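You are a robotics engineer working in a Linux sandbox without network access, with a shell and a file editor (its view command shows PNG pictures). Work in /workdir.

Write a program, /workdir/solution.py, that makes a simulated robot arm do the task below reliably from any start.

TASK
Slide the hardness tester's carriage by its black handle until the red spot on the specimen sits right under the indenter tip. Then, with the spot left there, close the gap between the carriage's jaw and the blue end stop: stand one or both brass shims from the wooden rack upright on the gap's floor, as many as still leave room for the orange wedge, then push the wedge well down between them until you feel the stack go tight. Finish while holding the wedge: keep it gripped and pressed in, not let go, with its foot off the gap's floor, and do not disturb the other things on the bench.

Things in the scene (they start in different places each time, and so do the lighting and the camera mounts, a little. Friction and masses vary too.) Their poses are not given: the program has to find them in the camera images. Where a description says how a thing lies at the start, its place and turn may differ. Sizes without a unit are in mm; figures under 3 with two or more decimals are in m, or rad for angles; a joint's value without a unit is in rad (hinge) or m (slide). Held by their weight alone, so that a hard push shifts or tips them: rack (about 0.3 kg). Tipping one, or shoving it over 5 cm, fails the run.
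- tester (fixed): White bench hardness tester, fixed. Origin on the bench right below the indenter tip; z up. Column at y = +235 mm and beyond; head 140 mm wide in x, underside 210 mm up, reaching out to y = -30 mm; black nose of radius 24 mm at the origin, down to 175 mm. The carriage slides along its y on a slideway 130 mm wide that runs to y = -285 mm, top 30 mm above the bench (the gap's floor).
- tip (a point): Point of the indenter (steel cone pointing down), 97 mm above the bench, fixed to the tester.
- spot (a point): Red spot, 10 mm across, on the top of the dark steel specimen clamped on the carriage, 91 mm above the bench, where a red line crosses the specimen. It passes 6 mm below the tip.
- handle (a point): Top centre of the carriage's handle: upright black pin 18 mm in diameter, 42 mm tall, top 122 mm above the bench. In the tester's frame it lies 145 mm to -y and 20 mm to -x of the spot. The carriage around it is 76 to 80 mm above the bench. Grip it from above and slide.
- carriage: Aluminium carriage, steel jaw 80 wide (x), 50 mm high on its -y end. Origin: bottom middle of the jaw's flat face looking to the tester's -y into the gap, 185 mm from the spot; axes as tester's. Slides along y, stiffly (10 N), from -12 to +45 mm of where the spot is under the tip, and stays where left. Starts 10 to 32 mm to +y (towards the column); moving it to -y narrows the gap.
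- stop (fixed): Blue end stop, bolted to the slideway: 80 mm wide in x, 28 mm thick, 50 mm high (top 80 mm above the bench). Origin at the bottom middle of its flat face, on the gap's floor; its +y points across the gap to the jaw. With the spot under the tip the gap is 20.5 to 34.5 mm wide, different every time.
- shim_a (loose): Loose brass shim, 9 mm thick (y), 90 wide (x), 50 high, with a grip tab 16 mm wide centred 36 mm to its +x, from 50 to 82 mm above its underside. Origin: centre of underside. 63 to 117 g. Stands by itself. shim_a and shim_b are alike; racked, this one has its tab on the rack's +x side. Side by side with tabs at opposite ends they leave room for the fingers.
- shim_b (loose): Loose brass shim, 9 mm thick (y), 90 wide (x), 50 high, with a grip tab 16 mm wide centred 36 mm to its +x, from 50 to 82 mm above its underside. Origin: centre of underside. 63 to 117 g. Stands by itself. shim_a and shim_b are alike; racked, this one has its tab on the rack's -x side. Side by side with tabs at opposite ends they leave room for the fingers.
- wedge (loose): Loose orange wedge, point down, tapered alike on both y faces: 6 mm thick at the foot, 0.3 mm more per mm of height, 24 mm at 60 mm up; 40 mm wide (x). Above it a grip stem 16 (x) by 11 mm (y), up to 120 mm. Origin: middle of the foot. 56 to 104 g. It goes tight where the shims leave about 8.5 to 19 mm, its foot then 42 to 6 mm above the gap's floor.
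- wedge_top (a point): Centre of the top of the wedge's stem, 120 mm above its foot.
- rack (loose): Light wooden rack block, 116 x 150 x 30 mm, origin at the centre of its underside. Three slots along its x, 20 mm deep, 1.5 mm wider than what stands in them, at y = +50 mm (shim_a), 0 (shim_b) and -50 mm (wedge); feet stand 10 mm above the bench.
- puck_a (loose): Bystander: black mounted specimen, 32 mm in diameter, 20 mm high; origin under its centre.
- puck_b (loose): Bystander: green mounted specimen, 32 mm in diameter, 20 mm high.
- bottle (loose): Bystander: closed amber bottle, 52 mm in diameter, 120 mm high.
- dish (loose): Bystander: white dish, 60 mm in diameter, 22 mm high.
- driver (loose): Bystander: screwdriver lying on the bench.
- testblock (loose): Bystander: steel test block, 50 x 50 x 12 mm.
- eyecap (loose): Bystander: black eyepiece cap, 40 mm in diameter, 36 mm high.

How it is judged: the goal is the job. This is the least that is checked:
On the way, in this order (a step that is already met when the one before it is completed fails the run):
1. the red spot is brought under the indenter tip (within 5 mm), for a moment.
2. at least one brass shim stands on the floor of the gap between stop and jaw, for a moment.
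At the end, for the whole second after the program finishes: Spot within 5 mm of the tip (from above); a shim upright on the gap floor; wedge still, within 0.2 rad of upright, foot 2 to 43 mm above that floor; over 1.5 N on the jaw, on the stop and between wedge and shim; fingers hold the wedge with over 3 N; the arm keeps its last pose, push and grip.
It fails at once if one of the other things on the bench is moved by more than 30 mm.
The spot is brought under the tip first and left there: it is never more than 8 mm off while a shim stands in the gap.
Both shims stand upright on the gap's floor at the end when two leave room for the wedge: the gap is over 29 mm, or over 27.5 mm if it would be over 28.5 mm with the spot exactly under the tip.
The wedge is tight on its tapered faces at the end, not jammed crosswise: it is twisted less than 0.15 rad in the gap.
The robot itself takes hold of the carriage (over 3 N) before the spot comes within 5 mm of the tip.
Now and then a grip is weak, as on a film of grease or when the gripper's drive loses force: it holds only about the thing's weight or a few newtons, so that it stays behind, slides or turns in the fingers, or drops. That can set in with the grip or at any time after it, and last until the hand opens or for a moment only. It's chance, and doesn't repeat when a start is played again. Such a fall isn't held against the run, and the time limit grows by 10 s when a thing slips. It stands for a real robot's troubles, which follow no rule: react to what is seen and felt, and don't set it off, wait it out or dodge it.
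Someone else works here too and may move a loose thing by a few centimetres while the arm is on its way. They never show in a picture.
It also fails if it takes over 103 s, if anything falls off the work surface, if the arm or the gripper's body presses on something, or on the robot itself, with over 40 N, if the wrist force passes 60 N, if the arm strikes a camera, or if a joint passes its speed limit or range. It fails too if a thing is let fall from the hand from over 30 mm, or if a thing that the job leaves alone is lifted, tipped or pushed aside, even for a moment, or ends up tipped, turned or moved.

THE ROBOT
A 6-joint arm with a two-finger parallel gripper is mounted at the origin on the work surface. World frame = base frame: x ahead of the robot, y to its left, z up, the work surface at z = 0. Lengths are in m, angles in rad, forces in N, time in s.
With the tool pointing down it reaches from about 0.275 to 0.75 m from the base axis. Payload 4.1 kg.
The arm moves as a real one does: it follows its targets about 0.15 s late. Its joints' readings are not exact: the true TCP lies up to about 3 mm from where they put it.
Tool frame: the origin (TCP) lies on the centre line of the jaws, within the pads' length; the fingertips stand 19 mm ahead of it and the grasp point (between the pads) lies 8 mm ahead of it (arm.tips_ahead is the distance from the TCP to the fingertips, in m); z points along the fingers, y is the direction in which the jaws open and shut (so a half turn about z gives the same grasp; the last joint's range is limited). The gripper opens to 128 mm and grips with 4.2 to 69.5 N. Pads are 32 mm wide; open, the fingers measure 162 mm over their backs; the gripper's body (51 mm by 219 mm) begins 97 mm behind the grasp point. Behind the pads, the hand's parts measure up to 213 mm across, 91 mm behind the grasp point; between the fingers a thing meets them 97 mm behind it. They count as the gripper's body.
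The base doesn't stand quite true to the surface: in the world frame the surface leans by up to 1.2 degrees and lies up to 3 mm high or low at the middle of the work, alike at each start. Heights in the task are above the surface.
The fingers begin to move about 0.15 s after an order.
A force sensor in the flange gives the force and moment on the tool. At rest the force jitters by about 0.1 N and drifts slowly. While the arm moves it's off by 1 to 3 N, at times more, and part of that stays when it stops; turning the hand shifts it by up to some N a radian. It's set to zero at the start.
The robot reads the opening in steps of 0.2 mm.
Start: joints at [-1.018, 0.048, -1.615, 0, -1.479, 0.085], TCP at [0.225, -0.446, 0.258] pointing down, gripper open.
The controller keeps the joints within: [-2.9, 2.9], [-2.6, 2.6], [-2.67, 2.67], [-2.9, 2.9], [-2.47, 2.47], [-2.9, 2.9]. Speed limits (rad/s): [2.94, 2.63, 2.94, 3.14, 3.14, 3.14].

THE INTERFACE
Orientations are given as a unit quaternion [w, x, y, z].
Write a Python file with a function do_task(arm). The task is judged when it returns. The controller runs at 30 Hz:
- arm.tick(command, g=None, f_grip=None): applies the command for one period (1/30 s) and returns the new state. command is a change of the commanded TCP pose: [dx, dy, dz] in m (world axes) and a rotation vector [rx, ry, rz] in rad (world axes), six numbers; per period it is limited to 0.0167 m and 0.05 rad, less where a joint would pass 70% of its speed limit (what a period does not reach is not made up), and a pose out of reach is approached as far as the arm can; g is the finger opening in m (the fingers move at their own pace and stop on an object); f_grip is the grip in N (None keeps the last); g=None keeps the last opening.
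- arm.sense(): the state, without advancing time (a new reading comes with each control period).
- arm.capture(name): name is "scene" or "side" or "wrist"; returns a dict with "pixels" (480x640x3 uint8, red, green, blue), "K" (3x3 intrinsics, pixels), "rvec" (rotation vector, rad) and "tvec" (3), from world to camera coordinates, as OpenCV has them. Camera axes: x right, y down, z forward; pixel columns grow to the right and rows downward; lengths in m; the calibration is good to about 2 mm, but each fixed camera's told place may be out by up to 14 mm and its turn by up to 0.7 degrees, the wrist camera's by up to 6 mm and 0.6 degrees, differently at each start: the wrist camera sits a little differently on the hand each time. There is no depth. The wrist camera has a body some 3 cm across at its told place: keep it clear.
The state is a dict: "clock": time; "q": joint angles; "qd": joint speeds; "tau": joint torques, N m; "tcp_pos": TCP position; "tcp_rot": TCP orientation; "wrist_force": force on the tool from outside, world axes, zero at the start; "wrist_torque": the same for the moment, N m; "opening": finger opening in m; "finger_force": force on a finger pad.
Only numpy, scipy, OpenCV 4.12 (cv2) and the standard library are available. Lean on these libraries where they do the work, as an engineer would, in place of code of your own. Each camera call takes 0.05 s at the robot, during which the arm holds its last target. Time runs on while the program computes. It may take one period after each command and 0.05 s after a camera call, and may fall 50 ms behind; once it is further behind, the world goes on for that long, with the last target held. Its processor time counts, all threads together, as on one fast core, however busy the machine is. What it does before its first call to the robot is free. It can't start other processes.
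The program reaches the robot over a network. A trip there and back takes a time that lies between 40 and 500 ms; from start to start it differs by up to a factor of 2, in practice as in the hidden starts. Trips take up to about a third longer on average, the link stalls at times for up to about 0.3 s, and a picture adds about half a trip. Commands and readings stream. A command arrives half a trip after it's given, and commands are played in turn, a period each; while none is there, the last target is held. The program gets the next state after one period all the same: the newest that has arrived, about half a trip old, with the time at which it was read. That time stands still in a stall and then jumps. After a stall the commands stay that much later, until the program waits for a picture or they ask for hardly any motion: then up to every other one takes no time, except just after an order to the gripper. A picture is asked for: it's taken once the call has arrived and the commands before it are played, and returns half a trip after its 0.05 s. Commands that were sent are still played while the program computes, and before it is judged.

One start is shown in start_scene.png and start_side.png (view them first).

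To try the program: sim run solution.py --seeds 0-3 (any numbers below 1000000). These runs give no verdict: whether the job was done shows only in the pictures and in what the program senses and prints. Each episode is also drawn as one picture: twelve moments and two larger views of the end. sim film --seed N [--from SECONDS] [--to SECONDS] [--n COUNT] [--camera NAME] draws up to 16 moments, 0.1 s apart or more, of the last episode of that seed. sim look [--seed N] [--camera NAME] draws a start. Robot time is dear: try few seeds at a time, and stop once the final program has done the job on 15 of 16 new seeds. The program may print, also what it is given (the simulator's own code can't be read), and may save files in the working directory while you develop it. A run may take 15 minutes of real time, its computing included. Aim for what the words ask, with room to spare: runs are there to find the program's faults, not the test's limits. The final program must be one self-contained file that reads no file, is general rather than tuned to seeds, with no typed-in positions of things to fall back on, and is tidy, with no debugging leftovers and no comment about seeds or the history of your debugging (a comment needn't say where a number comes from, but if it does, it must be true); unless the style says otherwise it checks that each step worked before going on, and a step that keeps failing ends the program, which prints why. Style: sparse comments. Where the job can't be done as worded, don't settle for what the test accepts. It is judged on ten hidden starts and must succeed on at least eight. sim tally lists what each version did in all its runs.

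View /workdir/start_scene.png

View /workdir/start_side.png

```bash
cd /workdir; ls -la; sim --help; sim run --help; sim look --help; sim film --help; nproc; python3 -V
```

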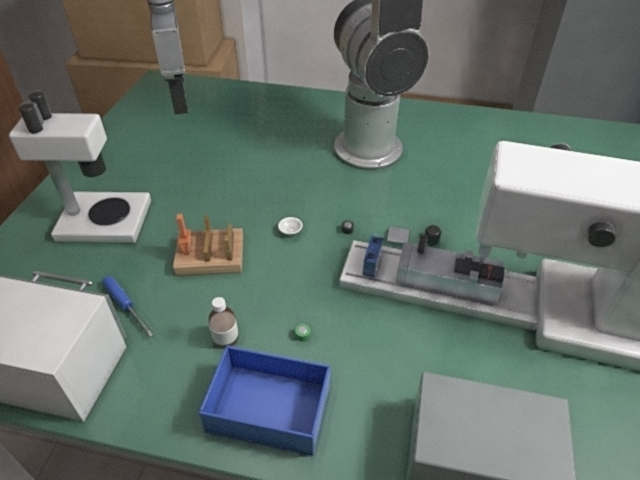

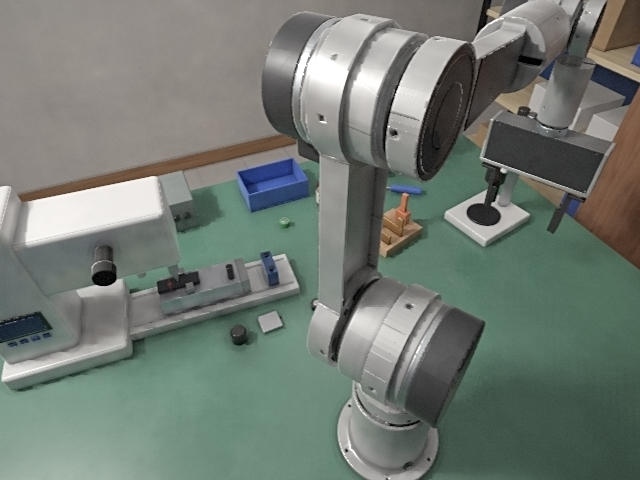

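```text
total 808
drwxr-xr-x  3 agent agent   4096 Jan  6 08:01 .
drwxr-xr-x 23 root  root    4096 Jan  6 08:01 ..
drwxr-xr-x  2 agent agent   4096 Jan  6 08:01 pics
-rw-r--r--  1 agent agent 402251 Jan  1  1970 start_scene.png
-rw-r--r--  1 agent agent 407258 Jan  1  1970 start_side.png
usage: sim [-h] {run,look,film,tally} ...

positional arguments:
  {run,look,film,tally}

options:
  -h, --help            show this help message and exit
usage: sim run [-h] [--seeds SEEDS] [--film] program

positional arguments:
  program

options:
  -h, --help     show this help message and exit
  --seeds SEEDS
  --film
usage: sim look [-h] [--seed SEED] [--camera CAMERA]

options:
  -h, --help       show this help message and exit
  --seed SEED
  --camera CAMERA
usage: sim film [-h] [--seed SEED] [--from START] [--to STOP] [--n N]
                [--camera CAMERA]

options:
  -h, --help       show this help message and exit
  --seed SEED
  --from START
  --to STOP
  --n N
  --camera CAMERA
4
Python 3.13.15
```

```bash
cd /workdir; for s in 0 1 2 3 4 5; do sim look --seed $s --camera scene; done; sim look --seed 0 --camera wrist; sim look --seed 1; ls pics; sim tally
```

```text
picture: /workdir/pics/look_1.png
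picture: /workdir/pics/look_2.png
picture: /workdir/pics/look_3.png
picture: /workdir/pics/look_4.png
picture: /workdir/pics/look_5.png
picture: /workdir/pics/look_6.png
picture: /workdir/pics/look_7.png
picture: /workdir/pics/look_8.png
look_1.png
look_2.png
look_3.png
look_4.png
look_5.png
look_6.png
look_7.png
look_8.png
no runs yet
```

```bash
cd /workdir; python3 -c "
import cv2,numpy as np
I=[cv2.imread(f'pics/look_{i}.png') for i in range(1,9)]
print([i.shape for i in I])
cv2.imwrite('m.png',np.vstack([np.hstack(I[0:3]),np.hstack(I[3:6])]))"
```

View /workdir/m.png

View /workdir/pics/look_7.png

```text
[(480, 640, 3), (480, 640, 3), (480, 640, 3), (480, 640, 3), (480, 640, 3), (480, 640, 3), (480, 640, 3), (480, 640, 3)]
```

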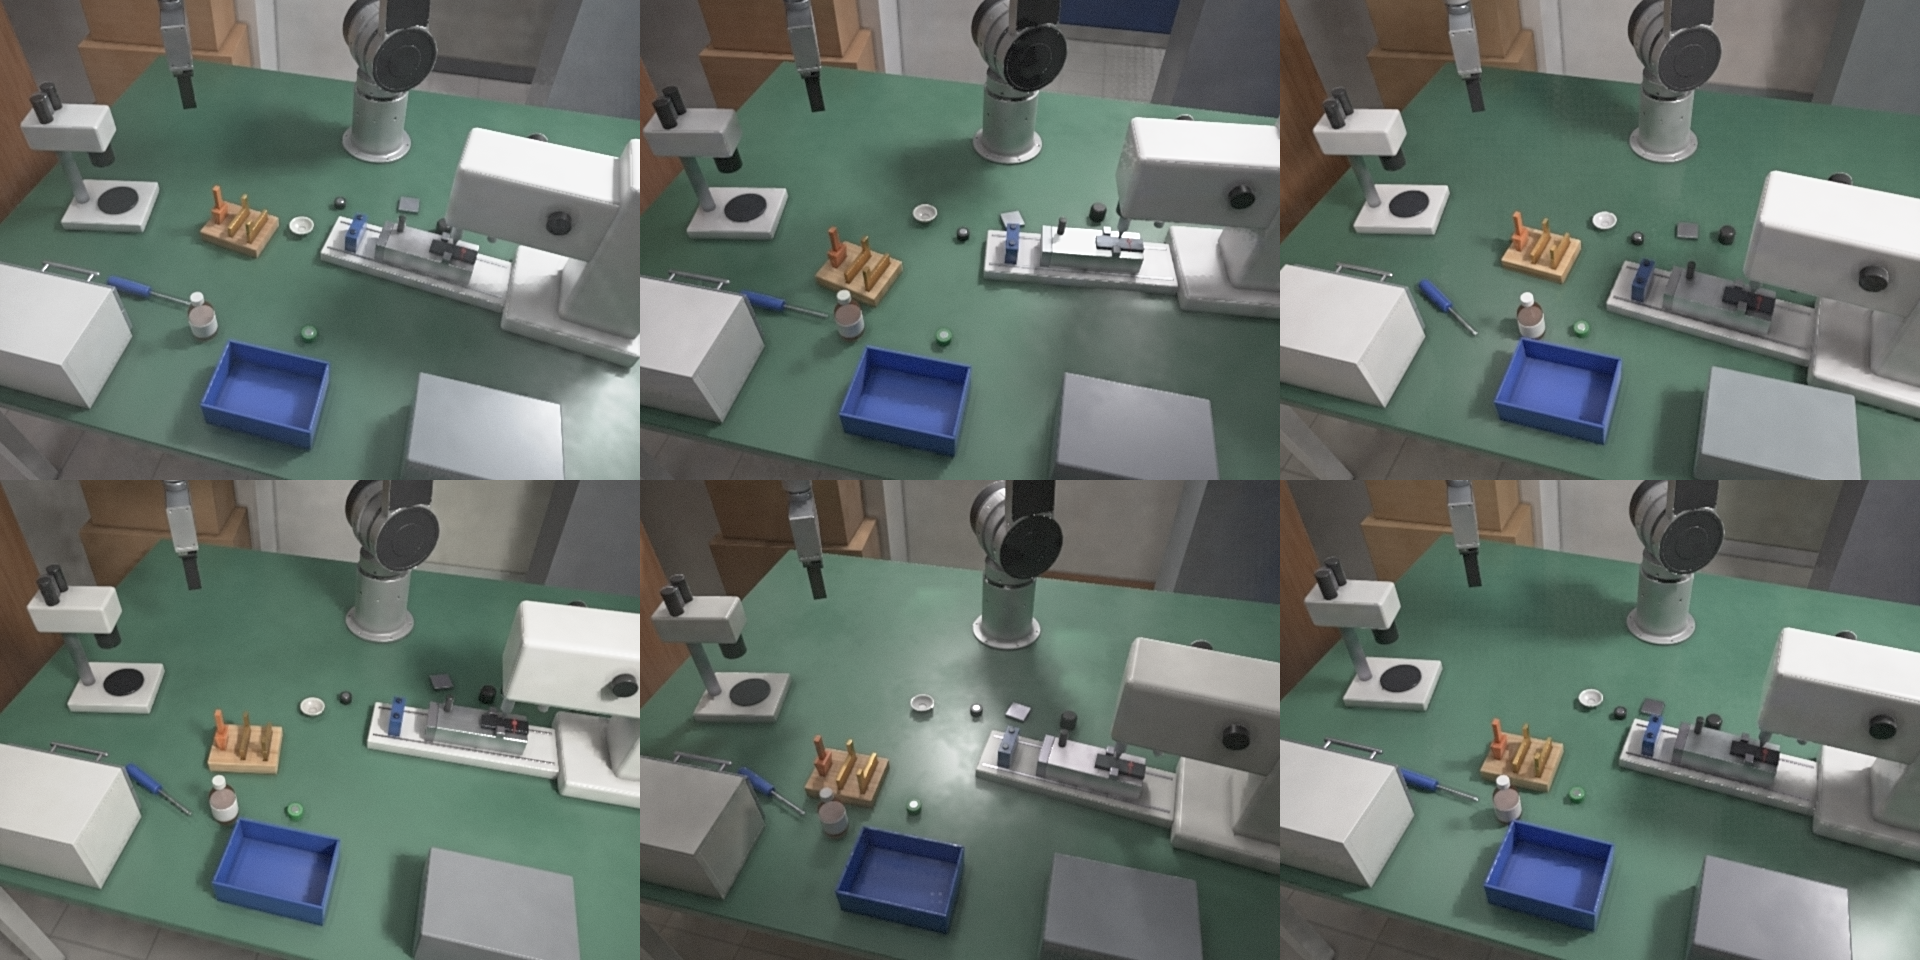

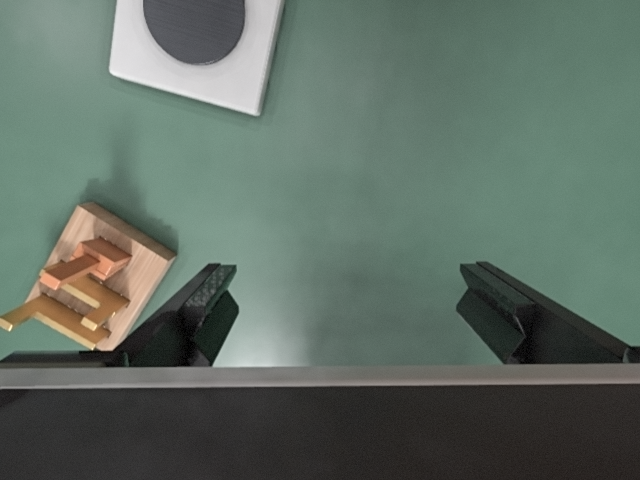

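```bash
cd /workdir; mkdir -p d; cat > ex0.py <<'E'
import numpy as np, pickle, cv2, time
from scipy.spatial.transform import Rotation as Rot
np.set_printoptions(precision=4,suppress=True,linewidth=160)
def rq(q): return Rot.from_quat([q[1],q[2],q[3],q[0]])
def do_task(arm):
    s=arm.sense(); print(s, arm.tips_ahead, [a for a in dir(arm) if a[0]!='_'])
    D=[];L=[]
    def cap(n):
        t=arm.sense()['clock']; c=arm.capture(n); s=arm.sense(); D.append((n,c,s)); print(n,t,s['clock'],c.keys())
        R=cv2.Rodrigues(np.array(c['rvec'],float))[0]; C=-R.T@np.array(c['tvec'])
        T=rq(s['tcp_rot']).as_matrix()
        print(C, np.array(c['K']).ravel())
        if n=='wrist': print(T.T@(C-s['tcp_pos']), (T.T@R.T).ravel(), s['tcp_pos'],s['q'],s['wrist_force'])
    for n in('scene','side','wrist'):cap(n)
    P=[np.array(s['tcp_pos']),rq(s['tcp_rot'])]
    print(P[1].as_matrix())
    def go(p,R,T,g=None):
        p=np.array(p);n=int(T*30);p0,R0=P;w=(R*R0.inv()).as_rotvec();u0=0
        for i in range(1,n+1):
            t=i/n;u=t*t*(3-2*t)
            s=arm.tick(np.r_[(p-p0),w]*(u-u0),g=g);u0=u;L.append((p0+(p-p0)*u,s))
        for i in range(30): L.append((p,arm.tick(np.zeros(6))))
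        P[:]=p,R
    Rs=P[1]
    go([0.33,-0.25,0.28],Rot.from_euler('z',1.018+.085)*Rs,2);cap('wrist')
    R0=P[1];print(R0.as_matrix())
    go([0.42,-0.2,0.2],R0,1.2);cap('wrist')
    go([0.42,0.0,0.25],R0,1.5);cap('wrist');cap('scene');cap('side')
    go([0.42,0.0,0.2],R0,1,g=.04);cap('wrist')
    go([0.45,0.0,0.2],Rot.from_euler('z',-1.57)*R0,2,g=.128);cap('wrist')
    pickle.dump((D,L),open('d/ex0.pkl','wb'))
E
sim run ex0.py --seeds 0
```

```text
seed 0: ran (16.21 s)
  peaks (forces smoothed over 0.04 s; joint_speed as a share of its limit): {'wrist_N': 0.68, 'joint_speed': 0.37}
  printed:
    {'clock': 0.0, 'q': array([-1.0181,  0.0482, -1.6156,  0.0001, -1.4789,  0.0849]), 'qd': array([ 0.0012, -0.0006, -0.0019, -0.0008, -0.0019,  0.    ]), 'tau': array([  0.21  , -37.2296,  30.2283,  -1.4011,   0.0136,   0.0043]), 'tcp_pos': array([ 0.2252, -0.4459,  0.257 ]), 'tcp_rot': array([-0.0003,  0.8517, -0.524 , -0.0005]), 'wrist_force': array([0., 0., 0.]), 'wrist_torque': array([-0.0001, -0.001 ,  0.0006]), 'finger_force': 0.0, 'opening': 0.128466} 0.019 ['MotionError', 'capture', 'sense', 'tick', 'tips_ahead']
    scene 0.0 0.1583 dict_keys(['pixels', 'K', 'rvec', 'tvec'])
    [1.2877 0.1556 0.96  ] [538.2419   0.     318.2196   0.     538.2419 236.9461   0.       0.       1.    ]
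    side 0.1583 0.3917 dict_keys(['pixels', 'K', 'rvec', 'tvec'])
    [-0.269   0.2539  0.8762] [440.0027   0.     320.1198   0.     440.0027 239.6558   0.       0.       1.    ]
    wrist 0.3917 0.6083 dict_keys(['pixels', 'K', 'rvec', 'tvec'])
    [ 0.2706 -0.5039  0.431 ] [348.4755   0.     320.3741   0.     348.4755 237.9596   0.       0.       1.    ]
    [ 0.0721 -0.0143 -0.1742] [-0.0002 -0.973  -0.2308  1.     -0.0003  0.0002 -0.0003 -0.2308  0.973 ] [ 0.2252 -0.4459  0.257 ] [-1.0181  0.0482 -1.6156  0.0001 -1.4789  0.0849] [ 0.1263 -0.0093  0.1827]
    [[ 0.4509 -0.8926 -0.0005]
     [-0.8926 -0.4509  0.001 ]
     [-0.0011  0.     -1.    ]]
    wrist 3.6083 3.8167 dict_keys(['pixels', 'K', 'rvec', 'tvec'])
    [ 0.4023 -0.2361  0.4547] [348.4755   0.     320.3741   0.     348.4755 237.9596   0.       0.       1.    ]
    [ 0.0721 -0.0143 -0.1742] [-0.0003 -0.973  -0.2308  1.     -0.0003  0.0002 -0.0003 -0.2308  0.973 ] [ 0.3302 -0.2504  0.2805] [-0.5463 -0.1938 -1.7955  0.0001 -1.54   -0.5463] [-5.3385 -1.7125 -0.3713]
    [[ 1.      0.     -0.0011]
     [ 0.     -1.     -0.    ]
     [-0.0011  0.     -1.    ]]
    wrist 6.025 6.25 dict_keys(['pixels', 'K', 'rvec', 'tvec'])
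    [ 0.4923 -0.1862  0.3747] [348.4755   0.     320.3741   0.     348.4755 237.9596   0.       0.       1.    ]
    [ 0.0721 -0.0143 -0.1742] [-0.0003 -0.973  -0.2308  1.     -0.0003  0.0002 -0.0003 -0.2308  0.973 ] [ 0.4202 -0.2005  0.2005] [-0.3538 -0.0226 -1.8055 -0.0002 -1.3587 -0.3537] [-5.2918 -1.6304 -0.6644]
    wrist 8.75 8.975 dict_keys(['pixels', 'K', 'rvec', 'tvec'])
    [0.4923 0.0137 0.4246] [348.4755   0.     320.3741   0.     348.4755 237.9596   0.       0.       1.    ]
    [ 0.0721 -0.0142 -0.1742] [-0.0004 -0.973  -0.2308  1.     -0.0004  0.0002 -0.0003 -0.2308  0.973 ] [ 0.4202 -0.0005  0.2505] [ 0.1    -0.1719 -1.839  -0.0001 -1.4747  0.1002] [-5.3292 -2.1907  0.0051]
    scene 8.975 9.1833 dict_keys(['pixels', 'K', 'rvec', 'tvec'])
    [1.2877 0.1556 0.96  ] [538.2419   0.     318.2196   0.     538.2419 236.9461   0.       0.       1.    ]
    side 9.1833 9.4 dict_keys(['pixels', 'K', 'rvec', 'tvec'])
    [-0.269   0.2539  0.8762] [440.0027   0.     320.1198   0.     440.0027 239.6558   0.       0.       1.    ]
    wrist 11.3917 11.6333 dict_keys(['pixels', 'K', 'rvec', 'tvec'])
    [0.4924 0.0139 0.3746] [348.4755   0.     320.3741   0.     348.4755 237.9596   0.       0.       1.    ]
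    [ 0.0721 -0.0143 -0.1742] [-0.0002 -0.973  -0.2308  1.     -0.0003  0.0002 -0.0003 -0.2308  0.973 ] [ 0.4202 -0.0004  0.2005] [ 0.1001 -0.1503 -1.9248  0.     -1.3672  0.1002] [-5.615  -1.649   0.3419]
    wrist 14.6333 14.8583 dict_keys(['pixels', 'K', 'rvec', 'tvec'])
    [ 0.4646 -0.0725  0.3747] [348.4755   0.     320.3741   0.     348.4755 237.9596   0.       0.       1.    ]
    [ 0.0721 -0.0143 -0.1742] [-0.0003 -0.973  -0.2308  1.     -0.0003  0.0002 -0.0003 -0.2308  0.973 ] [ 0.4502 -0.0004  0.2005] [ 0.0934 -0.0653 -1.8468  0.     -1.3601  1.6634] [ 0.8753 -0.3498 -0.1114]
seed 0 drawn, picture: /workdir/pics/film_1_0.png
1 run
```

```bash
cd /workdir; python3 -c "
import cv2,numpy as np,pickle
D,L=pickle.load(open('d/ex0.pkl','rb'))
I=[c['pixels'][...,::-1] for n,c,s in D]
cv2.imwrite('m.png',np.vstack([np.hstack([I[3],I[4],I[5]]),np.hstack([I[8],I[9],I[6]])]))
np.set_printoptions(precision=4,suppress=True,linewidth=160)
for p,s in L[:160:3]: print(round(s['clock'],3),p,s['tcp_pos']-p,s['wrist_force'],s['wrist_torque'])
"
```

View /workdir/m.png

```text
0.642 [ 0.2253 -0.4457  0.257 ] [-0.0001 -0.0002 -0.    ] [-0.0567 -0.0636  0.159 ] [-0.007   0.0049  0.0098]
0.717 [ 0.2265 -0.4434  0.2573] [-0.0013 -0.0025 -0.0003] [ 0.0297 -0.0088  0.0604] [-0.0083  0.0035 -0.0102]
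0.833 [ 0.2292 -0.4385  0.2578] [-0.0039 -0.0074 -0.0009] [-0.0738 -0.1157  0.2418] [-0.0009  0.0056  0.0037]
0.925 [ 0.233  -0.4314  0.2587] [-0.0075 -0.0144 -0.0014] [ 0.0499 -0.4524 -0.3999] [-0.035   0.0239 -0.0044]
1.033 [ 0.2378 -0.4223  0.2598] [-0.0109 -0.0215 -0.0021] [-0.1279  0.1488  0.3247] [-0.0348  0.0239  0.0048]
1.133 [ 0.2436 -0.4115  0.261 ] [-0.014  -0.0272 -0.003 ] [-0.4191  0.3765 -0.9537] [-0.0362  0.0464  0.0085]
1.242 [ 0.2501 -0.3994  0.2624] [-0.0163 -0.0311 -0.0034] [-1.782   0.1816 -0.4846] [-0.0337  0.0486  0.0035]
1.333 [ 0.2571 -0.3862  0.264 ] [-0.0187 -0.0358 -0.0037] [-2.2442 -0.0229 -0.4849] [-0.0206  0.0623  0.0091]
1.442 [ 0.2646 -0.3722  0.2656] [-0.0199 -0.0381 -0.0037] [-0.942  -1.0563 -0.148 ] [-0.0165  0.0323  0.0015]
1.542 [ 0.2724 -0.3577  0.2673] [-0.0211 -0.0404 -0.0039] [-2.4496  0.3217 -0.6165] [-0.029   0.0899  0.02  ]
1.633 [ 0.2802 -0.343   0.2691] [-0.0225 -0.0429 -0.0042] [-1.7771 -0.434   0.634 ] [-0.0187  0.08    0.0016]
1.742 [ 0.288  -0.3285  0.2708] [-0.0222 -0.0424 -0.0041] [-1.3684  0.3253 -0.4431] [-0.0125  0.0569  0.0167]
1.842 [ 0.2956 -0.3143  0.2724] [-0.0221 -0.0421 -0.004 ] [-3.2921 -0.2222 -0.7882] [-0.005   0.139   0.0277]
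1.933 [ 0.3028 -0.3008  0.274 ] [-0.0222 -0.0421 -0.004 ] [-2.3954 -0.0147  0.3274] [0.0062 0.1109 0.0225]
2.042 [ 0.3095 -0.2883  0.2755] [-0.0204 -0.0389 -0.0036] [-2.7326 -0.0348 -0.879 ] [0.0018 0.1371 0.0213]
2.142 [ 0.3155 -0.277   0.2768] [-0.0189 -0.0361 -0.0032] [-4.5935  0.3575 -0.651 ] [-0.0037  0.1435  0.035 ]
2.242 [ 0.3207 -0.2673  0.278 ] [-0.017  -0.0323 -0.0028] [-4.0302 -1.2857 -0.0308] [-0.0065  0.1484  0.0437]
2.342 [ 0.3249 -0.2595  0.2789] [-0.0145 -0.0278 -0.0022] [-3.9812 -0.3625 -1.1199] [-0.0267  0.1551  0.0343]
2.442 [ 0.3279 -0.2539  0.2795] [-0.0116 -0.0223 -0.0016] [-4.6786 -0.3181 -1.2206] [0.0003 0.1555 0.0505]
2.542 [ 0.3297 -0.2506  0.2799] [-0.0083 -0.0161 -0.0008] [-6.306  -1.2964 -0.1402] [-0.0227  0.167   0.0638]
2.642 [ 0.33 -0.25  0.28] [-0.0046 -0.0094 -0.0002] [-4.4956 -1.5776 -0.3277] [-0.0292  0.1301  0.028 ]
2.742 [ 0.33 -0.25  0.28] [-0.0017 -0.0042  0.0002] [-5.2734 -1.1111 -1.2279] [-0.0424  0.1869  0.0508]
2.825 [ 0.33 -0.25  0.28] [-0.0004 -0.0018  0.0003] [-5.4844 -1.735   0.1262] [-0.0439  0.1752  0.0594]
2.942 [ 0.33 -0.25  0.28] [ 0.0001 -0.0008  0.0004] [-4.7223 -1.7841 -0.2514] [-0.0739  0.1523  0.0238]
3.042 [ 0.33 -0.25  0.28] [ 0.     -0.0007  0.0003] [-5.0555 -1.8073 -0.3436] [-0.064   0.1825  0.047 ]
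3.142 [ 0.33 -0.25  0.28] [ 0.     -0.0007  0.0003] [-4.7266 -1.9542 -0.4413] [-0.0724  0.1703  0.0279]
3.242 [ 0.33 -0.25  0.28] [ 0.     -0.0007  0.0004] [-4.9002 -1.9473 -0.3622] [-0.0578  0.1714  0.0373]
3.333 [ 0.33 -0.25  0.28] [ 0.0001 -0.0006  0.0005] [-4.9219 -1.878  -0.3234] [-0.0603  0.1674  0.0348]
3.442 [ 0.33 -0.25  0.28] [ 0.0002 -0.0005  0.0005] [-5.2016 -1.9548 -0.3061] [-0.0635  0.1842  0.0393]
3.542 [ 0.33 -0.25  0.28] [ 0.0002 -0.0004  0.0005] [-5.3917 -1.7983 -0.2833] [-0.0585  0.2036  0.0352]
3.858 [ 0.3302 -0.2499  0.2798] [ 0.     -0.0005  0.0007] [-5.4983 -1.8989 -0.2671] [-0.0523  0.1948  0.0611]
3.95 [ 0.3331 -0.2483  0.2773] [-0.0028 -0.0021  0.0033] [-5.4446 -1.7947 -0.4132] [-0.0678  0.182   0.0479]
4.058 [ 0.3389 -0.2451  0.2721] [-0.0086 -0.0052  0.0084] [-5.582  -1.7314 -0.0518] [-0.0687  0.2097  0.0428]
4.15 [ 0.347  -0.2406  0.2649] [-0.0153 -0.009   0.0149] [-5.7414 -1.6875  0.0802] [-0.059   0.2191  0.0321]
4.25 [ 0.3567 -0.2351  0.2562] [-0.0209 -0.0125  0.0206] [-4.945  -2.7291  0.8463] [-0.0888  0.1956  0.0393]
4.358 [ 0.3675 -0.2291  0.2466] [-0.025  -0.0146  0.0237] [-6.2719 -2.3698 -1.0502] [-0.1144  0.2392  0.0294]
4.45 [ 0.3787 -0.2229  0.2367] [-0.0286 -0.0164  0.0263] [-5.1444 -1.8954 -0.7756] [-0.1103  0.2058  0.0492]
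4.55 [ 0.3898 -0.2168  0.2269] [-0.0297 -0.0169  0.0268] [-5.0409 -0.9452 -0.8421] [-0.0705  0.2144  0.0518]
4.658 [ 0.3999 -0.2112  0.2178] [-0.0281 -0.0158  0.0252] [-5.3745 -2.3353 -0.5648] [-0.0682  0.2081  0.0558]
4.758 [ 0.4086 -0.2063  0.2101] [-0.0257 -0.0145  0.0231] [-5.2711 -2.5947 -0.7437] [-0.0762  0.1713  0.0388]
4.85 [ 0.4153 -0.2026  0.2042] [-0.0228 -0.0127  0.02  ] [-5.2532 -2.8216 -0.8369] [-0.0699  0.1864  0.0437]
4.958 [ 0.4192 -0.2004  0.2007] [-0.0167 -0.009   0.0139] [-5.8254 -1.7905 -0.5416] [-0.0553  0.2082  0.049 ]
5.058 [ 0.42 -0.2   0.2 ] [-0.0095 -0.0052  0.0077] [-4.7111 -2.4647 -0.8712] [-0.0603  0.1484  0.0572]
5.142 [ 0.42 -0.2   0.2 ] [-0.0044 -0.0026  0.0037] [-6.1307 -2.5108 -2.0765] [-0.07    0.1579  0.0572]
5.258 [ 0.42 -0.2   0.2 ] [-0.0009 -0.0007  0.0007] [-5.2262 -2.3121 -0.0707] [-0.0496  0.1605  0.0452]
5.358 [ 0.42 -0.2   0.2 ] [-0.0002 -0.0006  0.0006] [-5.6345 -1.5947 -0.2784] [-0.0591  0.1932  0.0418]
5.45 [ 0.42 -0.2   0.2 ] [ 0.0001 -0.0008  0.0009] [-5.6011 -1.9939 -0.0625] [-0.0854  0.2091  0.053 ]
5.55 [ 0.42 -0.2   0.2 ] [ 0.0002 -0.0008  0.0011] [-5.394  -2.0757 -0.1401] [-0.0675  0.1875  0.0561]
5.658 [ 0.42 -0.2   0.2 ] [ 0.0002 -0.0008  0.0011] [-5.3459 -2.0346 -0.4517] [-0.0795  0.19    0.0533]
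5.75 [ 0.42 -0.2   0.2 ] [ 0.0002 -0.0007  0.0011] [-5.3227 -2.1247 -0.4359] [-0.0602  0.2008  0.0375]
5.85 [ 0.42 -0.2   0.2 ] [ 0.0003 -0.0006  0.001 ] [-5.3931 -1.848  -0.5158] [-0.0502  0.19    0.0366]
5.958 [ 0.42 -0.2   0.2 ] [ 0.0002 -0.0005  0.0008] [-5.302  -2.0353 -0.5649] [-0.0835  0.1742  0.0416]
6.283 [ 0.42   -0.1997  0.2001] [ 0.0002 -0.0008  0.0004] [-5.4673 -1.6497 -0.8687] [-0.0588  0.1837  0.0429]
6.383 [ 0.42   -0.1955  0.2011] [ 0.0002 -0.0049 -0.0006] [-5.2428 -1.6308 -0.797 ] [-0.0633  0.1798  0.048 ]
```

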